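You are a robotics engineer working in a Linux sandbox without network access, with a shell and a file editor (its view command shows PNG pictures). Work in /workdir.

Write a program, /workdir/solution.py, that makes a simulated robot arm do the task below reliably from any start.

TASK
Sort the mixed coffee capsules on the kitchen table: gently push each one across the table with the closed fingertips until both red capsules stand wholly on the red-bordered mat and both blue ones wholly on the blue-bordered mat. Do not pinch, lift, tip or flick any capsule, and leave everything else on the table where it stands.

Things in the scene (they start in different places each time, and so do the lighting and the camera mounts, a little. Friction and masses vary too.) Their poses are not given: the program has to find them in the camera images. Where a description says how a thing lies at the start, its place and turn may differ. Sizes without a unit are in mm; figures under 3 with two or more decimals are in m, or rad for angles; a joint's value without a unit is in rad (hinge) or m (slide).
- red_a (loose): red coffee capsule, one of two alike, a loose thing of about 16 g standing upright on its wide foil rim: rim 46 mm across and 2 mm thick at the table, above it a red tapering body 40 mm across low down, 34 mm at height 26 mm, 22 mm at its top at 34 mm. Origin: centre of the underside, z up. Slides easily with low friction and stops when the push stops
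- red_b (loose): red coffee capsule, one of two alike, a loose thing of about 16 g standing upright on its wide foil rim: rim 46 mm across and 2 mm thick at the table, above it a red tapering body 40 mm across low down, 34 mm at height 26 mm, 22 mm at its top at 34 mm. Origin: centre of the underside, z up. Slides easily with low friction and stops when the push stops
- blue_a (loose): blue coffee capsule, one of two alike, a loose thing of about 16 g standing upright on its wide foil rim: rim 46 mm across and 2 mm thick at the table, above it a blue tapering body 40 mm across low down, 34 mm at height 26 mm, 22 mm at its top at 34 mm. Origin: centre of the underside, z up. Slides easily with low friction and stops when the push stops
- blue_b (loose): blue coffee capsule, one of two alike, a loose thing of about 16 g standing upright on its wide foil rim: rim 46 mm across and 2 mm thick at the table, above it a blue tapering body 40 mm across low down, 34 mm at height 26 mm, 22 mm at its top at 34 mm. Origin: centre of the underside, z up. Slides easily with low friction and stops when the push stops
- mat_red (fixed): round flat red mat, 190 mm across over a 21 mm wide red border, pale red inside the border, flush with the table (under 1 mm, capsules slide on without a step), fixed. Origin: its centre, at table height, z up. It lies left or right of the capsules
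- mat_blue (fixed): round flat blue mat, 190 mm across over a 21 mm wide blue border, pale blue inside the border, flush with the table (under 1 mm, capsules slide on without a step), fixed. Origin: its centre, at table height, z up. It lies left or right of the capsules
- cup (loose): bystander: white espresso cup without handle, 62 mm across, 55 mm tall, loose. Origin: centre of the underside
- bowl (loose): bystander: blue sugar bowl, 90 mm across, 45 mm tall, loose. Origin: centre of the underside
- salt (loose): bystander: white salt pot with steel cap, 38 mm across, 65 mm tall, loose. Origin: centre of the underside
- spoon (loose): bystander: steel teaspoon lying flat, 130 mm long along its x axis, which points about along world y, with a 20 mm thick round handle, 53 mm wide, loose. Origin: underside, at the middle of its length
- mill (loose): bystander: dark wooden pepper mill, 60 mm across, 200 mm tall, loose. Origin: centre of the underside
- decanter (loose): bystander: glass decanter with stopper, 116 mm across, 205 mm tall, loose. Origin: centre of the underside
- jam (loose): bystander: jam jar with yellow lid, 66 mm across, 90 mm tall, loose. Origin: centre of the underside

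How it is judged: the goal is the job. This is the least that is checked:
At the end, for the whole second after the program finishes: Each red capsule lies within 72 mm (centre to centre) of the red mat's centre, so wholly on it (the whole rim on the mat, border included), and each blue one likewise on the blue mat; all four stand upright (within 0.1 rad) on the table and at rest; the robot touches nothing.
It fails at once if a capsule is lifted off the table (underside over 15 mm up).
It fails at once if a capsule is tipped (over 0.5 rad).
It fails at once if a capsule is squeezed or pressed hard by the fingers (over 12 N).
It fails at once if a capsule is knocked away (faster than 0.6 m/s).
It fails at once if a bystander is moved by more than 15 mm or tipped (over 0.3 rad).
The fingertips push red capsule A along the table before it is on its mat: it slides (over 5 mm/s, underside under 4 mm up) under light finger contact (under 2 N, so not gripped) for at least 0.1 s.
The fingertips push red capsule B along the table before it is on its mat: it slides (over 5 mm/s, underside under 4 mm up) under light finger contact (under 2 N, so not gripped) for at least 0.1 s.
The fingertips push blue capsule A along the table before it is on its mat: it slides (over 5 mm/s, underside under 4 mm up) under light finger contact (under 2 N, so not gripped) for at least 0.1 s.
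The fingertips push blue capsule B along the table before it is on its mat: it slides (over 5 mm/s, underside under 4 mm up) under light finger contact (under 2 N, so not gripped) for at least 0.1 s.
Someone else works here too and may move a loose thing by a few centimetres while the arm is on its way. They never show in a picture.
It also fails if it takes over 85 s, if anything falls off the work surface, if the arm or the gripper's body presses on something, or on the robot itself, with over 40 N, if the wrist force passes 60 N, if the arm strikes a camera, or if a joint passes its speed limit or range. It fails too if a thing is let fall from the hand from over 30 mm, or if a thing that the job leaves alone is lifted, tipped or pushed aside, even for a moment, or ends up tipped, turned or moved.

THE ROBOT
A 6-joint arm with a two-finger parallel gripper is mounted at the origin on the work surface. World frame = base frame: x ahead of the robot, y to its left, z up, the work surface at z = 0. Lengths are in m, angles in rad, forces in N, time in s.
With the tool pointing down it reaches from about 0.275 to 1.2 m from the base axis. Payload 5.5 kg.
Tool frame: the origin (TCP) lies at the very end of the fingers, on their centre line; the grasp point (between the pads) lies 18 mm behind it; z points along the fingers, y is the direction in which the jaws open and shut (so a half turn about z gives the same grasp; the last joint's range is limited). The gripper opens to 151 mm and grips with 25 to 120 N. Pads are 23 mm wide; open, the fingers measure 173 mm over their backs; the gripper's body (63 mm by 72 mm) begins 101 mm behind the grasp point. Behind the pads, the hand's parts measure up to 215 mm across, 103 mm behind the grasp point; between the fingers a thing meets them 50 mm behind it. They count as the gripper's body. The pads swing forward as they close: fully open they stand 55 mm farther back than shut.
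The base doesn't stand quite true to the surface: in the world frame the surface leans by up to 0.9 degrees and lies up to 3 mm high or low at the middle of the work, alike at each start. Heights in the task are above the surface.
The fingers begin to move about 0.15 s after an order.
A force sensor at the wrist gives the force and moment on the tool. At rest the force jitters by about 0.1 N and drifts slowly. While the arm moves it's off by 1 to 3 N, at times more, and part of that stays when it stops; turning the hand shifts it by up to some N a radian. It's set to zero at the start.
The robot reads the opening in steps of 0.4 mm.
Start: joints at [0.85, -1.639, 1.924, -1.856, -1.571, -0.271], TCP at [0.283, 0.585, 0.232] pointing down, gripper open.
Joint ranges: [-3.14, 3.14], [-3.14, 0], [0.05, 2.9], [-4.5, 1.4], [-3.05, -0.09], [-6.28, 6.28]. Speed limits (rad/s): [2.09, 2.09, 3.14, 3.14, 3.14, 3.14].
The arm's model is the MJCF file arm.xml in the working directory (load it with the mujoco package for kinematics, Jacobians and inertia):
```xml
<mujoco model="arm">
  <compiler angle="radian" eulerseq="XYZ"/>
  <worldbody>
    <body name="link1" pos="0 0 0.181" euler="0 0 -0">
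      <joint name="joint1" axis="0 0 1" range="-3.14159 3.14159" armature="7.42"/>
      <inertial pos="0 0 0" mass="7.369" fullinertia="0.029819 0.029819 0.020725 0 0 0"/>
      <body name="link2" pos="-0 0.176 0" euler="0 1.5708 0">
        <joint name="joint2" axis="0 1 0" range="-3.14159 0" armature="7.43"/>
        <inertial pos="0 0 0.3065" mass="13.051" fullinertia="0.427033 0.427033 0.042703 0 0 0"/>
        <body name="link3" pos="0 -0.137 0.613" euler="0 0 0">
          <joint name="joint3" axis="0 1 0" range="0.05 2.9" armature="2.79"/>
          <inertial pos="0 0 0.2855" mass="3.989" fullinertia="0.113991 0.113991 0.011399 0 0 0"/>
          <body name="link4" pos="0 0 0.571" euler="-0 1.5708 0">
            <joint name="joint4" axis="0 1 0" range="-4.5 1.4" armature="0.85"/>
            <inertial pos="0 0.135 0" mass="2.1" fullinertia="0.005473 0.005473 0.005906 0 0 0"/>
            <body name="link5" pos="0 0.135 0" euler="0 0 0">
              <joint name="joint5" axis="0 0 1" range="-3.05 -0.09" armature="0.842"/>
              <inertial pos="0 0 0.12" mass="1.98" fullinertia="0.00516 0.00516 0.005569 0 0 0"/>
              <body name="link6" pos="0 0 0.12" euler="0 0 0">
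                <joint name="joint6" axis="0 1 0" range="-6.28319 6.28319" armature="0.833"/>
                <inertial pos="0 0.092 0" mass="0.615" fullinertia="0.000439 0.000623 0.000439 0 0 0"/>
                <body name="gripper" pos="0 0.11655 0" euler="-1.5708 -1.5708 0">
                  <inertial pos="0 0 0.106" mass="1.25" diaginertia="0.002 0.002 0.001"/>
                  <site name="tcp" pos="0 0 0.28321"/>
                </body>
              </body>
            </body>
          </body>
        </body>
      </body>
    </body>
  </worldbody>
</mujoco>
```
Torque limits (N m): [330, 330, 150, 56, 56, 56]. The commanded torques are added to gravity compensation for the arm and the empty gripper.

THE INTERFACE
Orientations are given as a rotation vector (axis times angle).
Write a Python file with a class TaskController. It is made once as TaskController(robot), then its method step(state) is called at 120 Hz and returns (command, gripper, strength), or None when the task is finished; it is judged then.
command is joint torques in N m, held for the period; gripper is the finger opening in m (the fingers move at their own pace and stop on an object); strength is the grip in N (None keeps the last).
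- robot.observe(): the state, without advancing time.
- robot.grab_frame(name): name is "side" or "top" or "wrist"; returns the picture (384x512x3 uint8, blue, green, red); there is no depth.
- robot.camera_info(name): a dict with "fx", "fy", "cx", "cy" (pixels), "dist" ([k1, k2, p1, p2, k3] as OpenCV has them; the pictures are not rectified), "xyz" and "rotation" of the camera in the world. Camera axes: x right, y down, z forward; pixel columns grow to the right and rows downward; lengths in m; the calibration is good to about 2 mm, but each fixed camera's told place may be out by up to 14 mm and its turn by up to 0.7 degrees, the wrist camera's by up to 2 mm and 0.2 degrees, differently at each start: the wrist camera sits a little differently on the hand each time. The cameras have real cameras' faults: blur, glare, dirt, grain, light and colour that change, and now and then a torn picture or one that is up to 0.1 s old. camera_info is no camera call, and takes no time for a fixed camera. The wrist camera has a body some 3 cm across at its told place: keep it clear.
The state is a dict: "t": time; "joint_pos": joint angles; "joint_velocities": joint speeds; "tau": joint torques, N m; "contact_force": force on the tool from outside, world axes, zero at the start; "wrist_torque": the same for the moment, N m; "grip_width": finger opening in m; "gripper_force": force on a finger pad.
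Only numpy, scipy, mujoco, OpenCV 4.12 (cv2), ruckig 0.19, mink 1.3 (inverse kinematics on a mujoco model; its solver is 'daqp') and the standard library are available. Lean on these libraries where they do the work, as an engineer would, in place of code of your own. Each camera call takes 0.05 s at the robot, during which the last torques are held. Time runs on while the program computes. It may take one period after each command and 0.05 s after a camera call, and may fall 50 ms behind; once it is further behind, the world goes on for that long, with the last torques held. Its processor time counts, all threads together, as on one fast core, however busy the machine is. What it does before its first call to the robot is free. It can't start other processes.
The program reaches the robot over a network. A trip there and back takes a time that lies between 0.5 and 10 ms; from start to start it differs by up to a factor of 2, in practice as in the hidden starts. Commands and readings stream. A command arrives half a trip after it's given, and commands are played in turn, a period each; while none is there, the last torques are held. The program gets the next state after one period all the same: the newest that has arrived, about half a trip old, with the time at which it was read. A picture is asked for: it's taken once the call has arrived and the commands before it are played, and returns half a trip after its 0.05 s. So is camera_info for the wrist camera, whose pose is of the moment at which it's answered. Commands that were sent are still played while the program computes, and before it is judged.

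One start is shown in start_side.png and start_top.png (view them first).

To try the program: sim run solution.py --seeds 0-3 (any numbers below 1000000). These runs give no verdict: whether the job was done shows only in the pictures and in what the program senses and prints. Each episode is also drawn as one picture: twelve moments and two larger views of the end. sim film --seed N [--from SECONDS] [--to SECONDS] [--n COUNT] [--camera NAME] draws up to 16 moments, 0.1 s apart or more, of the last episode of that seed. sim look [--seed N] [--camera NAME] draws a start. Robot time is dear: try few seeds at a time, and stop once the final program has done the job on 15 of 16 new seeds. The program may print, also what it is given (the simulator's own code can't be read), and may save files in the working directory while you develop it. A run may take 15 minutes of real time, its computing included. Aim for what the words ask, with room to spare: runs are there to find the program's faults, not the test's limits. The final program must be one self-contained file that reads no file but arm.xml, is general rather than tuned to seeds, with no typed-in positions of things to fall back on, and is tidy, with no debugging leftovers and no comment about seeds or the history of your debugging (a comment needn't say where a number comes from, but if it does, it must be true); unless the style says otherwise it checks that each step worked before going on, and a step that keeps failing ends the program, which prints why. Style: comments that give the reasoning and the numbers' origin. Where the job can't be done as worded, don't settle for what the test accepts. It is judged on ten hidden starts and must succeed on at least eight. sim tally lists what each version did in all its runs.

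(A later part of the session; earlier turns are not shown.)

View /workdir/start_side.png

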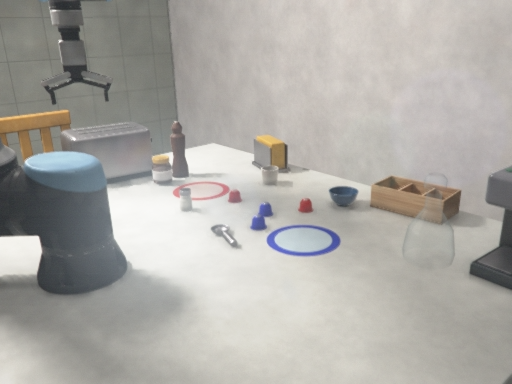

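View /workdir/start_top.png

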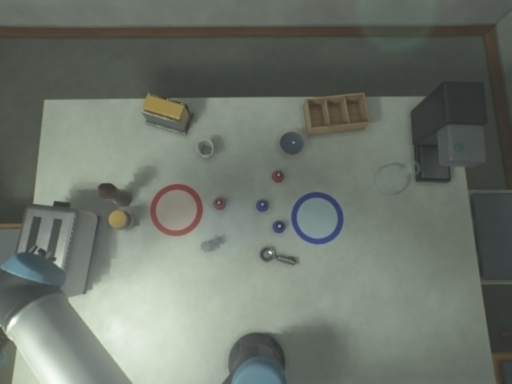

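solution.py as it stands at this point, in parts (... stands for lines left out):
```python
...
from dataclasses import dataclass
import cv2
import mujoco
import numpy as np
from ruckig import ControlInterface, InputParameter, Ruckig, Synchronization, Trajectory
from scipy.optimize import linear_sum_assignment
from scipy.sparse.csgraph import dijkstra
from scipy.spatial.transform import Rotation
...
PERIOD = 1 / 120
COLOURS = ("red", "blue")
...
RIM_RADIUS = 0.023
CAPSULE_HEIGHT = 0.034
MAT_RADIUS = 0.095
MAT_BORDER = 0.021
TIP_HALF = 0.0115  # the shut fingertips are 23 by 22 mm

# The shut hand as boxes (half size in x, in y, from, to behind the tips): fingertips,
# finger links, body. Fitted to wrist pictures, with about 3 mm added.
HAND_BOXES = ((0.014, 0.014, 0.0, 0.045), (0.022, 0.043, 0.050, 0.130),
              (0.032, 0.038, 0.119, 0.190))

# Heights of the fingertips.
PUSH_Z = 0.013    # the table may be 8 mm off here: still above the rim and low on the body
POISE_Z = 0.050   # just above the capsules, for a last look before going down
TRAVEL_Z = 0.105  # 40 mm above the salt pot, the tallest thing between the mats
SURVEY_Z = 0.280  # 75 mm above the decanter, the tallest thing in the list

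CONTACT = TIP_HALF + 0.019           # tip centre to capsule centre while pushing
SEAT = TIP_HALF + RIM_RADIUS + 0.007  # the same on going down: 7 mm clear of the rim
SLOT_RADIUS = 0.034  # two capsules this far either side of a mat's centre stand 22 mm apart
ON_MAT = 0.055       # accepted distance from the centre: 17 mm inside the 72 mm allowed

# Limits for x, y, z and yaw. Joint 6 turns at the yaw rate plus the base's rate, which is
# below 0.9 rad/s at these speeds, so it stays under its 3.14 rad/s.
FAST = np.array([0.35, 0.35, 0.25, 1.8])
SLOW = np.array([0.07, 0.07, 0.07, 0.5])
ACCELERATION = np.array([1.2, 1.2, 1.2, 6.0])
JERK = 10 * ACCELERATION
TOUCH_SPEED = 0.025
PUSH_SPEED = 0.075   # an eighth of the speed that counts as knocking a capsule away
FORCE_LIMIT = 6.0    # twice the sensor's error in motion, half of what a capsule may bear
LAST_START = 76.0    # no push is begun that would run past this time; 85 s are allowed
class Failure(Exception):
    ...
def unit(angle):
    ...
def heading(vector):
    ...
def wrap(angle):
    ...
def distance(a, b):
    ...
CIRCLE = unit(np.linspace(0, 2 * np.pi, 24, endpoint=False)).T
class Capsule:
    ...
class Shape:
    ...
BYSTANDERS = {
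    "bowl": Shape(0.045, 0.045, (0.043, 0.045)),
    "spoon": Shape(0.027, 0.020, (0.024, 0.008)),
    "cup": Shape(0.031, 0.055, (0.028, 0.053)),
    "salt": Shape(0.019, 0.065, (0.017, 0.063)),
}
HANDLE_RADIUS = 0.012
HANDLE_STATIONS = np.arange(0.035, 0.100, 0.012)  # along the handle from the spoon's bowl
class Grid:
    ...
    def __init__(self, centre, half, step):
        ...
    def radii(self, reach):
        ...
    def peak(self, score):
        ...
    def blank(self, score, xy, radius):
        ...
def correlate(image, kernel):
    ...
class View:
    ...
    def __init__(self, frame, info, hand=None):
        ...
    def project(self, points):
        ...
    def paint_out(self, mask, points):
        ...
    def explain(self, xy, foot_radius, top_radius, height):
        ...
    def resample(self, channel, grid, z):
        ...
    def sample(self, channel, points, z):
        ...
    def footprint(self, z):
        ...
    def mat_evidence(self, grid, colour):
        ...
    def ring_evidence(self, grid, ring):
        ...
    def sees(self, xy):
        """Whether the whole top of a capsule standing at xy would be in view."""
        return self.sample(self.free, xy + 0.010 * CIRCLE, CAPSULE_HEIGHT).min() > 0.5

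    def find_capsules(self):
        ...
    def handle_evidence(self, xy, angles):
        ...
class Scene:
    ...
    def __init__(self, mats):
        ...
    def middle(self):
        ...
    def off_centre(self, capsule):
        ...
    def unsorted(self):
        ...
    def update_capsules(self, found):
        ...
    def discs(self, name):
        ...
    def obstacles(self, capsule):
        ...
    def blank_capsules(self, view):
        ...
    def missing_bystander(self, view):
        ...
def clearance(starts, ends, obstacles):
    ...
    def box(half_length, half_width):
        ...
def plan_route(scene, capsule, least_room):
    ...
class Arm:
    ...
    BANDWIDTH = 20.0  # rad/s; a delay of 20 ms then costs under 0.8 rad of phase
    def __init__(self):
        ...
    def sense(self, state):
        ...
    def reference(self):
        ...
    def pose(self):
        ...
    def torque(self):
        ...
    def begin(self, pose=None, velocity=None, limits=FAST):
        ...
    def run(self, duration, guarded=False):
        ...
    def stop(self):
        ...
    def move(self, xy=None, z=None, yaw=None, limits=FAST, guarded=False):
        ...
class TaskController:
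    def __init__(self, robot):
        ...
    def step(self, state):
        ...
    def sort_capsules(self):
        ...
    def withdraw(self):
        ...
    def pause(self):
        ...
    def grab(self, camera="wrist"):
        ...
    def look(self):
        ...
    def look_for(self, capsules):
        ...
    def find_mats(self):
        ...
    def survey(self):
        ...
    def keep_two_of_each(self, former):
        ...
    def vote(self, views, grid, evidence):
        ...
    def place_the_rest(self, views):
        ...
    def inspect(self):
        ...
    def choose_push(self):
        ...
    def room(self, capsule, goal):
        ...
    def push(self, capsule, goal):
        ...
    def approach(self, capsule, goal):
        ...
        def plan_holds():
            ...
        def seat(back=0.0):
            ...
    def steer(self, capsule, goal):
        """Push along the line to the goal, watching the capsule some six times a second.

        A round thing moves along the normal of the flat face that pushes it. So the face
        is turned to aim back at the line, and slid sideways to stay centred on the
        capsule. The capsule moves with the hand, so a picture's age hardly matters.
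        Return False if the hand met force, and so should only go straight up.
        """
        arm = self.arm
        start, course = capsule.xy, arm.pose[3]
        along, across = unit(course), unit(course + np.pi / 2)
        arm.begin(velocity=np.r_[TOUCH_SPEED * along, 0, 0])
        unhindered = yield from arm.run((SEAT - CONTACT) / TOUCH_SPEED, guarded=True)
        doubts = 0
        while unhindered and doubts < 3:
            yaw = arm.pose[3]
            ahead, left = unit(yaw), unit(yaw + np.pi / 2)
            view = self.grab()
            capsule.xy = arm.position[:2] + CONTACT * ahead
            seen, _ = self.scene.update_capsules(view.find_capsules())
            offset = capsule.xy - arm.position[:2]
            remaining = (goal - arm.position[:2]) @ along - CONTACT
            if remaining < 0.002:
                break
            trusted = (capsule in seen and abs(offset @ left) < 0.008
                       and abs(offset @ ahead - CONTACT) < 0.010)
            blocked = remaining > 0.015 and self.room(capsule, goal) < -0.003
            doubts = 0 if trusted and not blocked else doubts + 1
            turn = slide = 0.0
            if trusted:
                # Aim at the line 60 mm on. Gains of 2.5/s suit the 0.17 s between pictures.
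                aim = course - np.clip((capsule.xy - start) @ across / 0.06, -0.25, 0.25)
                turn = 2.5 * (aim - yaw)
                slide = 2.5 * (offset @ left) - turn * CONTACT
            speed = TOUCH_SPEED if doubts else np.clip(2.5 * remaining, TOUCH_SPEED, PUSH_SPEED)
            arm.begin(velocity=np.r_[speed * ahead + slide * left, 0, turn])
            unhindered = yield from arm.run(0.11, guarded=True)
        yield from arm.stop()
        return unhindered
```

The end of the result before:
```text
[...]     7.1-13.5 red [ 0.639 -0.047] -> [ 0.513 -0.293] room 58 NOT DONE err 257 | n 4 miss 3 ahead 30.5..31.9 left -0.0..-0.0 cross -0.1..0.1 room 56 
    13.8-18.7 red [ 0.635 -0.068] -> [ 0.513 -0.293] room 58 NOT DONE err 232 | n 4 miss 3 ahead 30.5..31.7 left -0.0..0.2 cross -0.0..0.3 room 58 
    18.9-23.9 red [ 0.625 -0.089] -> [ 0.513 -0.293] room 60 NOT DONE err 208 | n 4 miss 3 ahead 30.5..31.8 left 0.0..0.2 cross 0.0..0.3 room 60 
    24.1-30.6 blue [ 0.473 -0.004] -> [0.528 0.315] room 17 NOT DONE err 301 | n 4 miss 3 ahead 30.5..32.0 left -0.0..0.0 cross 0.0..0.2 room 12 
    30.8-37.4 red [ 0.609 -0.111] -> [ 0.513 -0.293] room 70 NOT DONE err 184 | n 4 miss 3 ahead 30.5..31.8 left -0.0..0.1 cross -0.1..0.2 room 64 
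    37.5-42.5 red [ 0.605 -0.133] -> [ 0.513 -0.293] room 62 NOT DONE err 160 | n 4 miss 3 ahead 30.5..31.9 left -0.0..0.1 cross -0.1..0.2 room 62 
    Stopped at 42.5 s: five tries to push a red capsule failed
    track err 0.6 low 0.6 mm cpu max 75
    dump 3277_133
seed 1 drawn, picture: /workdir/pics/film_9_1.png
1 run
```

```bash
cd /workdir; cat > dev/g.py <<'E'
import sys,pickle,cv2,numpy as np; sys.path[:0]=['.']
import solution as s
D=pickle.load(open(f'dev/r_{sys.argv[1]}.pkl','rb')); t0,t1=map(float,sys.argv[2:4]); st=int(sys.argv[4]) if len(sys.argv)>4 else 1
I=[]
for cam,fr,ci,h,t,ph in [d for d in D if t0<=d[4]<=t1 and d[0]=='wrist'][::st][:12]:
    v=s.View(fr,ci,h); im=fr.copy()
    for c in v.find_capsules(): cv2.circle(im,tuple(v.project(np.r_[c.xy,.034][None])[0].astype(int).tolist()),4,(0,255,0),1)
    im[cv2.morphologyEx(v.free,cv2.MORPH_GRADIENT,np.ones((2,2)))>0]=(0,255,255)
    cv2.putText(im,f'{t:.1f} {ph}',(5,20),0,.6,(0,255,0),2); I.append(im)
I+=[I[0]*0]*(-len(I)%4)
cv2.imwrite('m.png',np.vstack([np.hstack(I[i:i+4]) for i in range(0,len(I),4)]))
E
python dev/g.py 3277_133 7 14
```

View /workdir/m.png

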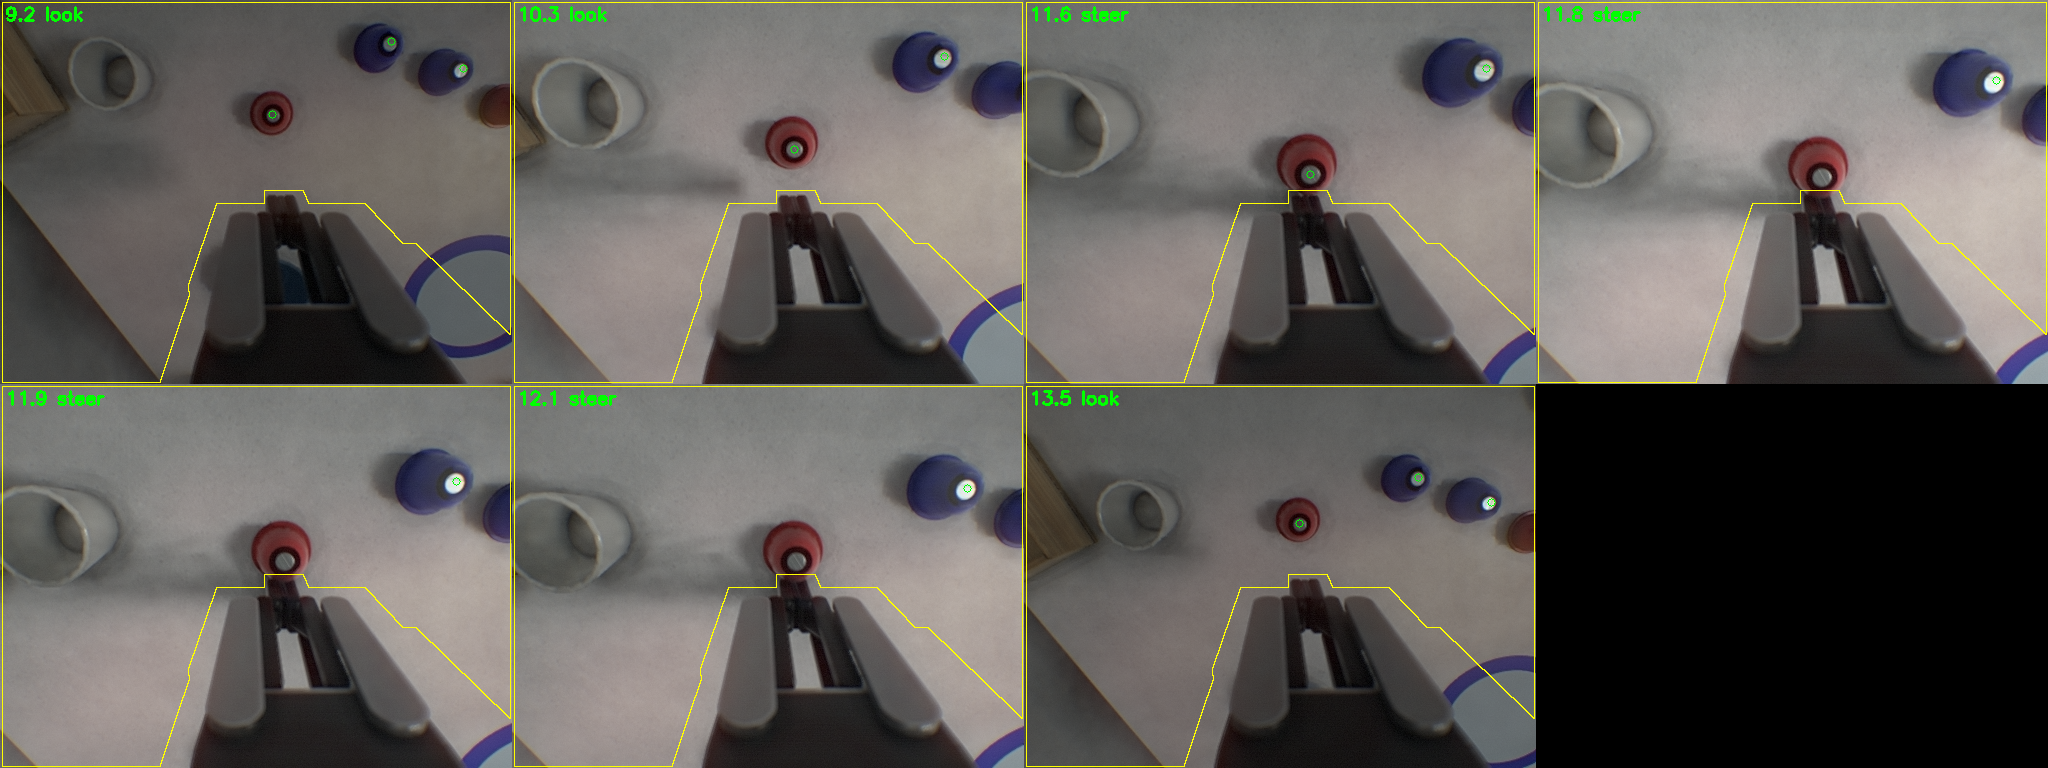

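```bash
cd /workdir; python - <<'E'
s=open('solution.py').read()
s=s.replace("""# finger links, body. Fitted to wrist pictures, with about 3 mm added.
HAND_BOXES = ((0.014, 0.014, 0.0, 0.045),""","""# finger links, body. Fitted to wrist pictures, with about 3 mm added round the links.
HAND_BOXES = ((TIP_HALF, TIP_HALF, 0.0, 0.045),""")
s=s.replace("Whether the whole top of a capsule","Whether the top disc of a capsule").replace("xy + 0.010 * CIRCLE, CAPSULE","xy + 0.007 * CIRCLE, CAPSULE")
s=s.replace("CONTACT = TIP_HALF + 0.019 ","CONTACT = TIP_HALF + 0.018 ")
open('solution.py','w').write(s)
E
python mk.py; sim run dbg.py --seeds 1-2
```

```text
seed 1: stopped at 51.64 s: the program stopped with an error, or used up its computing time (51.64 s, 0.05 s of it while the program computed)
  peaks (forces smoothed over 0.04 s; joint_speed as a share of its limit): {'wrist_N': 2.82, 'joint_speed': 0.63}
  printed:
    Traceback (most recent call last):
      File "/workdir/dbg.py", line 845, in step
        pickle.dump(s.D,open('dev/r_%s.pkl'%('%.0f_%.0f'%tuple(s.D[0][2]['xyz'][:2]*1e4)),'wb')); print('dump','%.0f_%.0f'%tuple(s.D[0][2]['xyz'][:2]*1e4))
        ~~~~~~~~~~~^^^^^^^^^^^^^^^^^^^^^^^^^^^^^^^^^^^^^^^^^^^^^^^^^^^^^^^^^^^^^^^^^^^^^^^^^^^^^
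    OSError: [Errno 27] File too large
    6.9 survey [0.667 0.718 0.726 0.705 0.713 0.581] [('r', ([0.419, 0.056]), 3), ('r', ([ 0.639, -0.047]), 2), ('b', ([ 0.518, -0.057]), 3), ('b', ([ 0.467, -0.005]), 2)]
    7.1-17.0 red [ 0.639 -0.047] -> [ 0.513 -0.293] room 58 OK err 6 | n 25 miss 0 ahead 29.8..30.9 left -0.1..2.1 cross 0.1..5.2 room 56 
    17.1-27.8 blue [ 0.473 -0.003] -> [0.528 0.315] room 17 OK err 6 | n 29 miss 0 ahead 28.5..30.7 left 0.1..2.4 cross -0.1..5.5 room 9 
    27.9-37.8 blue [ 0.517 -0.055] -> [0.511 0.251] room 22 OK err 5 | n 27 miss 0 ahead 28.2..30.8 left -0.1..2.3 cross -0.0..5.2 room 22 
    37.9-48.2 red [0.42  0.061] -> [ 0.467 -0.247] room 10 OK err 5 | n 27 miss 0 ahead 29.5..30.7 left -0.2..2.1 cross -0.2..4.7 room 13 
    Sorted at 51.6 s; mm from the mats' centres: red 31, red 37, blue 31, blue 40
    track err 0.6 low 0.5 mm cpu max 73
seed 2: ran (45.18 s, 0.1 s of it while the program computed)
  peaks (forces smoothed over 0.04 s; joint_speed as a share of its limit): {'wrist_N': 3.07, 'joint_speed': 0.54}; upsets: ['red_a was moved 19 mm at 8.4 s']
  printed:
    7.0 survey [0.702 0.743 0.716 0.739 0.667 0.618] [('r', ([0.419, 0.106]), 3), ('r', ([0.546, 0.115]), 3), ('b', ([0.533, 0.002]), 3), ('b', ([ 0.703, -0.063]), 2)]
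    7.2-15.0 red [0.546 0.115] -> [0.512 0.271] room 37 OK err 2 | n 16 miss 0 ahead 27.9..30.6 left 0.0..0.3 cross -0.0..0.9 room 39 
    15.2-22.2 red [0.435 0.098] -> [0.478 0.212] room 23 OK err 2 | n 13 miss 0 ahead 28.5..30.7 left -0.1..0.4 cross -0.1..1.0 room 23 
    22.3-32.2 blue [0.531 0.007] -> [ 0.491 -0.261] room 73 OK err 2 | n 24 miss 0 ahead 28.6..30.6 left 0.1..0.6 cross 0.1..1.3 room 74 
    32.2-40.6 blue [ 0.702 -0.064] -> [ 0.537 -0.215] room 12 OK err 0 | n 21 miss 0 ahead 28.5..30.7 left -0.1..0.2 cross -0.2..0.5 room 13 
    Sorted at 43.9 s; mm from the mats' centres: red 28, red 39, blue 31, blue 34
    track err 0.6 low 0.6 mm cpu max 82
    dump 3325_-193
seed 1 drawn, picture: /workdir/pics/film_11_1.png
seed 2 drawn, picture: /workdir/pics/film_11_2.png
2 run
```

View /workdir/pics/film_11_2.png

```bash
cd /workdir; python - <<'E'
s=open('solution.py').read()
s=s.replace("""                slide = 2.5 * (offset @ left) - turn * CONTACT
""","""                # Up to 2.5 mm of offset may be the camera's own error, and is left alone.
                excess = offset @ left - np.clip(offset @ left, -0.0025, 0.0025)
                slide = 2.5 * excess - turn * CONTACT
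""")
open('solution.py','w').write(s)
s=open('mk.py').read()
s=s.replace("pickle.dump(s.D,","pickle.dump([d for i,d in enumerate(s.D) if d[5]!='steer' or i%8==0][:70],")
open('mk.py','w').write(s)
E
rm dev/r_*; python mk.py; sim run dbg.py --seeds 3-6
```

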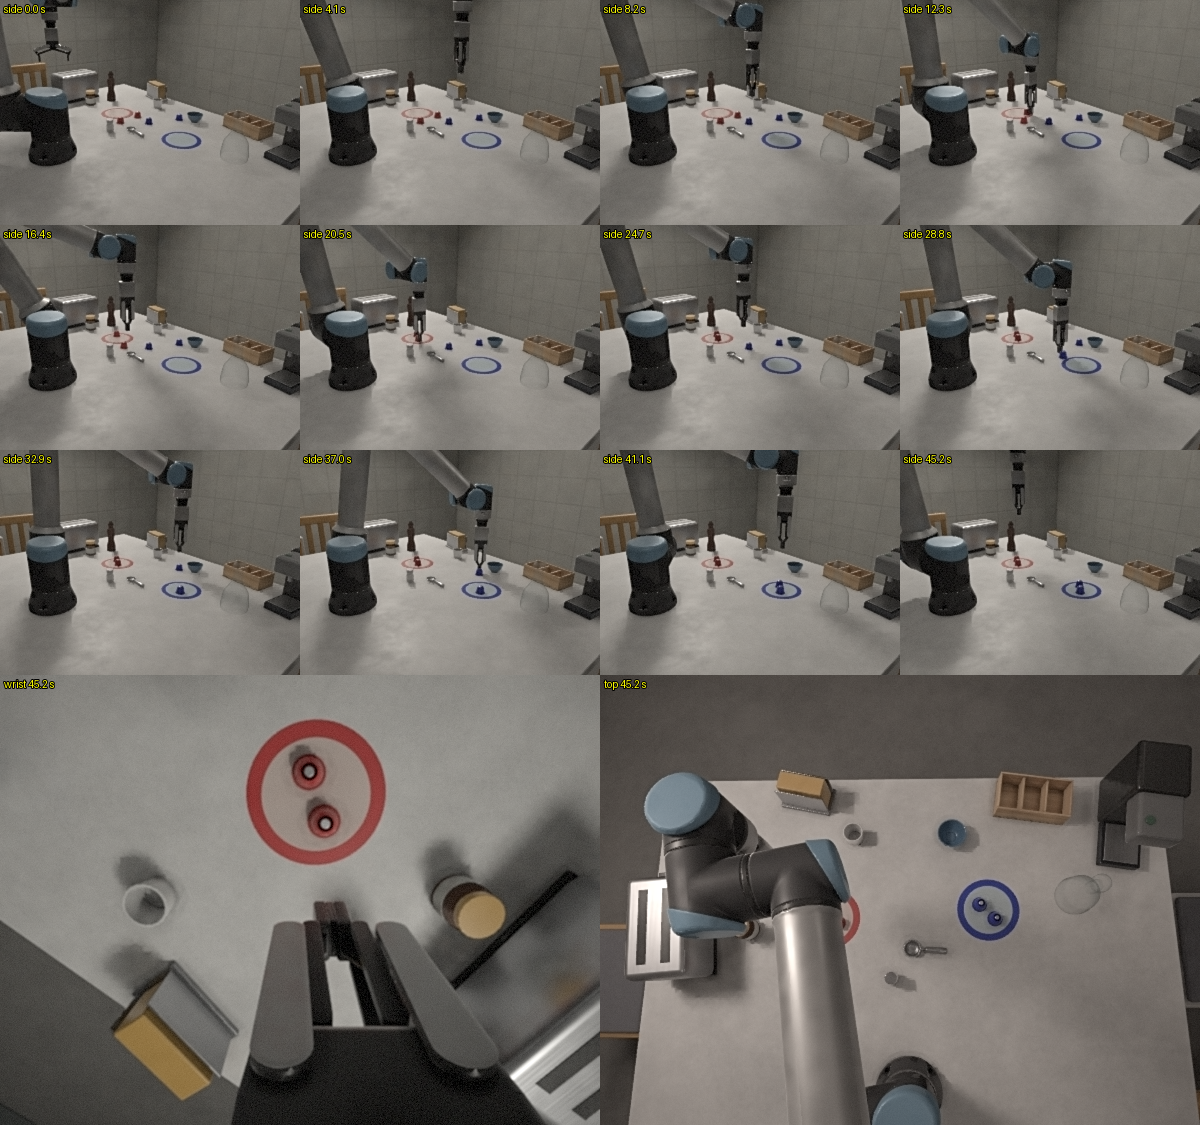

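```text
seed 3: ran (50.93 s, 0.1 s of it while the program computed)
  peaks (forces smoothed over 0.04 s; joint_speed as a share of its limit): {'wrist_N': 2.71, 'joint_speed': 0.67}; upsets: ['red_a was moved 25 mm at 3.8 s']
  printed:
    7.1 survey [0.706 0.725 0.699 0.697 0.691 0.616] [('r', ([ 0.65, -0.  ]), 3), ('r', ([ 0.475, -0.059]), 2), ('b', ([0.528, 0.017]), 2), ('b', ([ 0.571, -0.085]), 2)]
    7.3-16.8 red [ 0.475 -0.059] -> [ 0.464 -0.292] room 23 OK err 0 | n 21 miss 0 ahead 29.7..31.0 left -0.0..1.2 cross -0.4..1.2 room 24 
    17.0-26.6 blue [0.53  0.019] -> [0.463 0.268] room 38 OK err 0 | n 23 miss 0 ahead 29.8..30.6 left -0.0..0.9 cross -0.2..0.8 room 39 
    26.7-36.6 blue [ 0.573 -0.088] -> [0.497 0.209] room 22 OK err 2 | n 27 miss 0 ahead 29.7..30.9 left -0.1..0.8 cross -0.3..0.9 room 22 
    36.6-46.3 red [0.65  0.004] -> [ 0.498 -0.233] room 21 OK err 1 | n 25 miss 0 ahead 29.5..30.7 left -0.0..1.0 cross -0.3..0.9 room 21 
    Sorted at 49.6 s; mm from the mats' centres: red 34, red 33, blue 34, blue 32
    track err 0.7 low 0.7 mm cpu max 72
    dump 3604_-226
seed 4: ran (53.47 s, 0.15 s of it while the program computed)
  peaks (forces smoothed over 0.04 s; joint_speed as a share of its limit): {'wrist_N': 2.75, 'joint_speed': 0.71}
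  printed:
    7.1 survey [0.733 0.74  0.761 0.72  0.705 0.543] [('r', ([ 0.421, -0.019]), 4), ('r', ([0.713, 0.032]), 2), ('b', ([0.485, 0.036]), 2), ('b', ([0.627, 0.071]), 2)]
    7.3-18.1 blue [0.485 0.036] -> [ 0.503 -0.295] room 20 OK err 1 | n 29 miss 0 ahead 31.1..31.4 left 0.0..1.0 cross -0.1..0.7 room 19 
    18.2-28.8 red [ 0.424 -0.023] -> [0.527 0.287] room 38 OK err 0 | n 28 miss 0 ahead 29.7..31.0 left -0.2..1.5 cross -0.3..1.3 room 36 
    28.9-39.5 blue [0.628 0.067] -> [ 0.537 -0.236] room 23 OK err 1 | n 28 miss 0 ahead 31.1..31.4 left 0.1..1.0 cross -0.1..0.8 room 23 
    39.5-48.8 red [0.713 0.028] -> [0.561 0.228] room 22 OK err 4 | n 23 miss 0 ahead 30.4..31.1 left -0.0..1.2 cross -0.3..1.1 room 22 
    Sorted at 52.2 s; mm from the mats' centres: red 32, red 31, blue 36, blue 31
    track err 0.5 low 0.5 mm cpu max 69
    dump 3459_-172
seed 5: ran (60.41 s, 0.05 s of it while the program computed)
  peaks (forces smoothed over 0.04 s; joint_speed as a share of its limit): {'wrist_N': 2.89, 'joint_speed': 0.69}
  printed:
    7.0 survey [0.716 0.725 0.712 0.738 0.678 0.586] [('r', ([0.434, 0.047]), 3), ('r', ([0.628, 0.014]), 3), ('b', ([0.455, 0.118]), 3), ('b', ([ 0.699, -0.024]), 2)]
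    7.2-17.9 red [0.628 0.014] -> [ 0.48  -0.298] room 35 OK err 2 | n 30 miss 0 ahead 31.4..32.1 left 0.0..0.5 cross -0.2..0.3 room 35 
    18.1-28.9 blue [ 0.697 -0.029] -> [0.553 0.307] room 20 OK err 5 | n 32 miss 0 ahead 30.7..31.7 left 0.1..0.5 cross -0.3..0.7 room 17 
    29.0-36.7 red [0.435 0.047] -> [0.576 0.087] room 18 OK err 5 | n 15 miss 0 ahead 30.9..31.6 left 0.2..0.4 cross -0.1..0.4 room 15 
    36.8-47.1 red [0.581 0.089] -> [ 0.497 -0.234] room 22 OK err 2 | n 29 miss 0 ahead 31.5..32.1 left 0.1..0.7 cross -0.1..0.5 room 22 
    47.1-55.7 blue [0.455 0.112] -> [0.502 0.278] room 6 OK err 3 | n 16 miss 0 ahead 30.8..31.7 left 0.2..0.4 cross -0.3..0.4 room 3 
    Sorted at 59.1 s; mm from the mats' centres: red 33, red 33, blue 33, blue 37
    track err 0.7 low 0.7 mm cpu max 74
    dump 3356_-105
seed 6: ran (58.02 s, 0.05 s of it while the program computed)
  peaks (forces smoothed over 0.04 s; joint_speed as a share of its limit): {'wrist_N': 2.86, 'joint_speed': 0.59}
  printed:
    7.0 survey [0.706 0.677 0.778 0.705 0.656 0.533] [('r', ([ 0.594, -0.081]), 2), ('r', ([0.492, 0.028]), 1), ('b', ([0.446, 0.141]), 2), ('b', ([0.591, 0.028]), 2)]
    7.2-15.9 red [0.492 0.028] -> [0.532 0.275] room 17 OK err 2 | n 23 miss 0 ahead 28.8..30.7 left -0.1..0.2 cross -0.3..0.5 room 17 
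    16.1-28.2 blue [0.447 0.145] -> [ 0.549 -0.284] room 29 OK err 3 | n 38 miss 0 ahead 29.4..30.6 left -0.5..-0.0 cross -0.5..0.2 room 28 
    28.3-35.2 blue [0.593 0.025] -> [ 0.514 -0.043] room 37 OK err 0 | n 11 miss 0 ahead 30.2..30.5 left 0.1..0.5 cross 0.0..0.6 room 34 
    35.3-43.0 blue [ 0.515 -0.043] -> [ 0.549 -0.216] room 24 OK err 2 | n 17 miss 0 ahead 30.1..30.7 left -0.3..-0.0 cross -0.4..0.3 room 24 
    43.0-53.5 red [ 0.595 -0.083] -> [0.515 0.212] room 25 OK err 2 | n 27 miss 0 ahead 29.0..30.7 left 0.0..0.6 cross -0.2..0.7 room 25 
    Sorted at 56.7 s; mm from the mats' centres: red 33, red 36, blue 38, blue 30
    track err 0.6 low 0.6 mm cpu max 68
    dump 3239_-34
seed 3 drawn, picture: /workdir/pics/film_15_3.png
seed 4 drawn, picture: /workdir/pics/film_15_4.png
seed 5 drawn, picture: /workdir/pics/film_15_5.png
seed 6 drawn, picture: /workdir/pics/film_15_6.png
4 run
```

```bash
cd /workdir; python dev/g.py 3239_-34 0 12; cat > dev/p.py <<'E'
import sys,time; sys.path[:0]=['.']
import numpy as np, solution as s
rng=np.random.default_rng(0); U=rng.uniform
def make(gap):
    sg=rng.choice([-1,1]); sc=s.Scene({'red':np.array([U(.47,.55),sg*U(.23,.28)]),'blue':np.array([U(.47,.55),-sg*U(.23,.28)])})
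    sg=rng.choice([-1,1])
    sc.bystanders={'bowl':np.array([U(.7,.78),sg*U(.13,.2)]),'cup':np.array([U(.7,.79),-sg*U(.1,.19)]),'salt':np.array([U(.31,.4),U(.04,.13)]),'spoon':np.array([U(.32,.41),U(-.09,-.01)])}
    sc.handle=-np.pi/2+U(-.2,.2); D=[d[:3] for n in sc.bystanders for d in sc.discs(n)]
    for col in ('red','red','blue','blue'):
        while 1:
            p=np.array([U(.41,.72),U(-.1,.145)])
            if all(s.distance(p,d[:2])>d[2]+.023+gap for d in D) and all(s.distance(p,m)>.125 for m in sc.mats.values()): break
        D.append((*p,.023)); sc.capsules.append(s.Capsule(col,p))
    c=sc.capsules[0]
    for _ in range(50):
        p=c.xy+U(.015,.04)*s.unit(U(0,7)); o=sc.obstacles(c)
        if (s.distance(o[:,:2],p)-o[:,2]-.023).min()>.003: c.xy=p; break
    return sc
res=[]
for k in range(400):
    sc=make(.02); T=7;n=0;mr=1;pos=sc.middle();fail=0
    while sc.unsorted() and n<12:
        for lr in(.005,.001):
            o=[(lambda r:(r[0]+s.distance(c.xy,pos)/.35,c,r[1]))(s.plan_route(sc,c,lr)) for c in sc.unsorted()]
            cost,c,g=min(o,key=lambda x:x[0])
            if np.isfinite(cost): break
        else:
            fail=1; print('stuck',k,[(c.colour,c.xy.round(3),) for c in sc.unsorted()],{n:p.round(3) for n,p in sc.bystanders.items()}); break
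        mr=min(mr,s.clearance(c.xy[None],g[None],sc.obstacles(c))[0]); T+=5.9+s.distance(c.xy,g)/.072; c.xy=g+rng.normal(0,.002,2); pos=g; n+=1
    res.append((fail,n,T+3.4,mr*1e3))
res=np.array(res); print('stuck',res[:,0].sum(),'legs',np.bincount(res[:,1].astype(int)),'T',np.percentile(res[:,2],[50,90,99,100]),'room',np.percentile(res[:,3],[1,5,25,50]))
E
time python dev/p.py
```

View /workdir/m.png

```text
stuck 20 [('red', array([0.415, 0.103]))] {'bowl': array([0.715, 0.185]), 'cup': array([ 0.724, -0.151]), 'salt': array([0.368, 0.058]), 'spoon': array([ 0.323, -0.011])}
stuck 27 [('blue', array([0.423, 0.035]))] {'bowl': array([ 0.755, -0.186]), 'cup': array([0.758, 0.131]), 'salt': array([0.36 , 0.042]), 'spoon': array([ 0.371, -0.021])}
stuck 100 [('blue', array([0.444, 0.042]))] {'bowl': array([ 0.738, -0.184]), 'cup': array([0.76 , 0.158]), 'salt': array([0.382, 0.059]), 'spoon': array([ 0.37 , -0.056])}
stuck 103 [('red', array([0.653, 0.145]))] {'bowl': array([ 0.709, -0.162]), 'cup': array([0.721, 0.177]), 'salt': array([0.35 , 0.125]), 'spoon': array([ 0.381, -0.079])}
stuck 110 [('red', array([ 0.7  , -0.036]))] {'bowl': array([0.727, 0.184]), 'cup': array([ 0.729, -0.107]), 'salt': array([0.369, 0.078]), 'spoon': array([ 0.345, -0.08 ])}
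stuck 112 [('red', array([0.644, 0.108]))] {'bowl': array([ 0.718, -0.173]), 'cup': array([0.712, 0.113]), 'salt': array([0.377, 0.103]), 'spoon': array([ 0.39, -0.02])}
stuck 122 [('blue', array([0.421, 0.105]))] {'bowl': array([ 0.705, -0.176]), 'cup': array([0.72 , 0.182]), 'salt': array([0.399, 0.044]), 'spoon': array([ 0.393, -0.067])}
stuck 124 [('red', array([0.674, 0.113]))] {'bowl': array([ 0.706, -0.151]), 'cup': array([0.712, 0.176]), 'salt': array([0.336, 0.094]), 'spoon': array([ 0.343, -0.087])}
stuck 136 [('blue', array([ 0.678, -0.029]))] {'bowl': array([0.727, 0.18 ]), 'cup': array([ 0.705, -0.101]), 'salt': array([0.368, 0.118]), 'spoon': array([ 0.359, -0.039])}
stuck 160 [('blue', array([0.432, 0.079]))] {'bowl': array([0.71 , 0.169]), 'cup': array([ 0.718, -0.151]), 'salt': array([0.377, 0.113]), 'spoon': array([ 0.331, -0.084])}
stuck 165 [('blue', array([ 0.68 , -0.071]))] {'bowl': array([0.721, 0.153]), 'cup': array([ 0.739, -0.12 ]), 'salt': array([0.315, 0.104]), 'spoon': array([ 0.329, -0.049])}
stuck 167 [('blue', array([0.432, 0.11 ]))] {'bowl': array([0.769, 0.191]), 'cup': array([ 0.736, -0.182]), 'salt': array([0.368, 0.109]), 'spoon': array([ 0.361, -0.059])}
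stuck 170 [('blue', array([0.444, 0.046]))] {'bowl': array([0.737, 0.185]), 'cup': array([ 0.747, -0.123]), 'salt': array([0.377, 0.055]), 'spoon': array([ 0.398, -0.06 ])}
stuck 214 [('red', array([0.719, 0.034]))] {'bowl': array([ 0.731, -0.148]), 'cup': array([0.729, 0.107]), 'salt': array([0.382, 0.047]), 'spoon': array([ 0.368, -0.068])}
stuck 236 [('red', array([0.426, 0.046]))] {'bowl': array([0.701, 0.198]), 'cup': array([ 0.768, -0.159]), 'salt': array([0.365, 0.066]), 'spoon': array([ 0.373, -0.068])}
stuck 259 [('red', array([0.446, 0.088]))] {'bowl': array([ 0.739, -0.131]), 'cup': array([0.743, 0.163]), 'salt': array([0.395, 0.045]), 'spoon': array([ 0.33 , -0.047])}
stuck 300 [('red', array([0.711, 0.129]))] {'bowl': array([ 0.726, -0.16 ]), 'cup': array([0.783, 0.143]), 'salt': array([0.374, 0.104]), 'spoon': array([ 0.394, -0.047])}
stuck 309 [('red', array([0.433, 0.033]))] {'bowl': array([ 0.75 , -0.171]), 'cup': array([0.728, 0.104]), 'salt': array([0.39 , 0.074]), 'spoon': array([ 0.366, -0.048])}
stuck 313 [('blue', array([0.678, 0.057]))] {'bowl': array([ 0.742, -0.17 ]), 'cup': array([0.718, 0.123]), 'salt': array([0.342, 0.085]), 'spoon': array([ 0.382, -0.029])}
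stuck 351 [('blue', array([0.436, 0.06 ]))] {'bowl': array([0.735, 0.143]), 'cup': array([ 0.739, -0.186]), 'salt': array([0.376, 0.082]), 'spoon': array([ 0.333, -0.039])}
stuck 369 [('red', array([0.423, 0.125]))] {'bowl': array([0.771, 0.146]), 'cup': array([ 0.775, -0.158]), 'salt': array([0.392, 0.07 ]), 'spoon': array([ 0.331, -0.026])}
stuck 371 [('blue', array([ 0.696, -0.068]))] {'bowl': array([0.758, 0.17 ]), 'cup': array([ 0.703, -0.146]), 'salt': array([0.352, 0.05 ]), 'spoon': array([ 0.366, -0.053])}
stuck 373 [('blue', array([0.432, 0.056]))] {'bowl': array([ 0.74 , -0.165]), 'cup': array([0.713, 0.132]), 'salt': array([0.367, 0.045]), 'spoon': array([ 0.382, -0.059])}
stuck 23.0 legs [  0   0   0  14 192 148  42   4] T [52.33515489 61.47458581 67.96308685 70.10514386] room [ 2.25924763  7.0660133  11.89013134 16.81089306]

real	2m43.312s
user	2m3.267s
sys	0m39.264s
```

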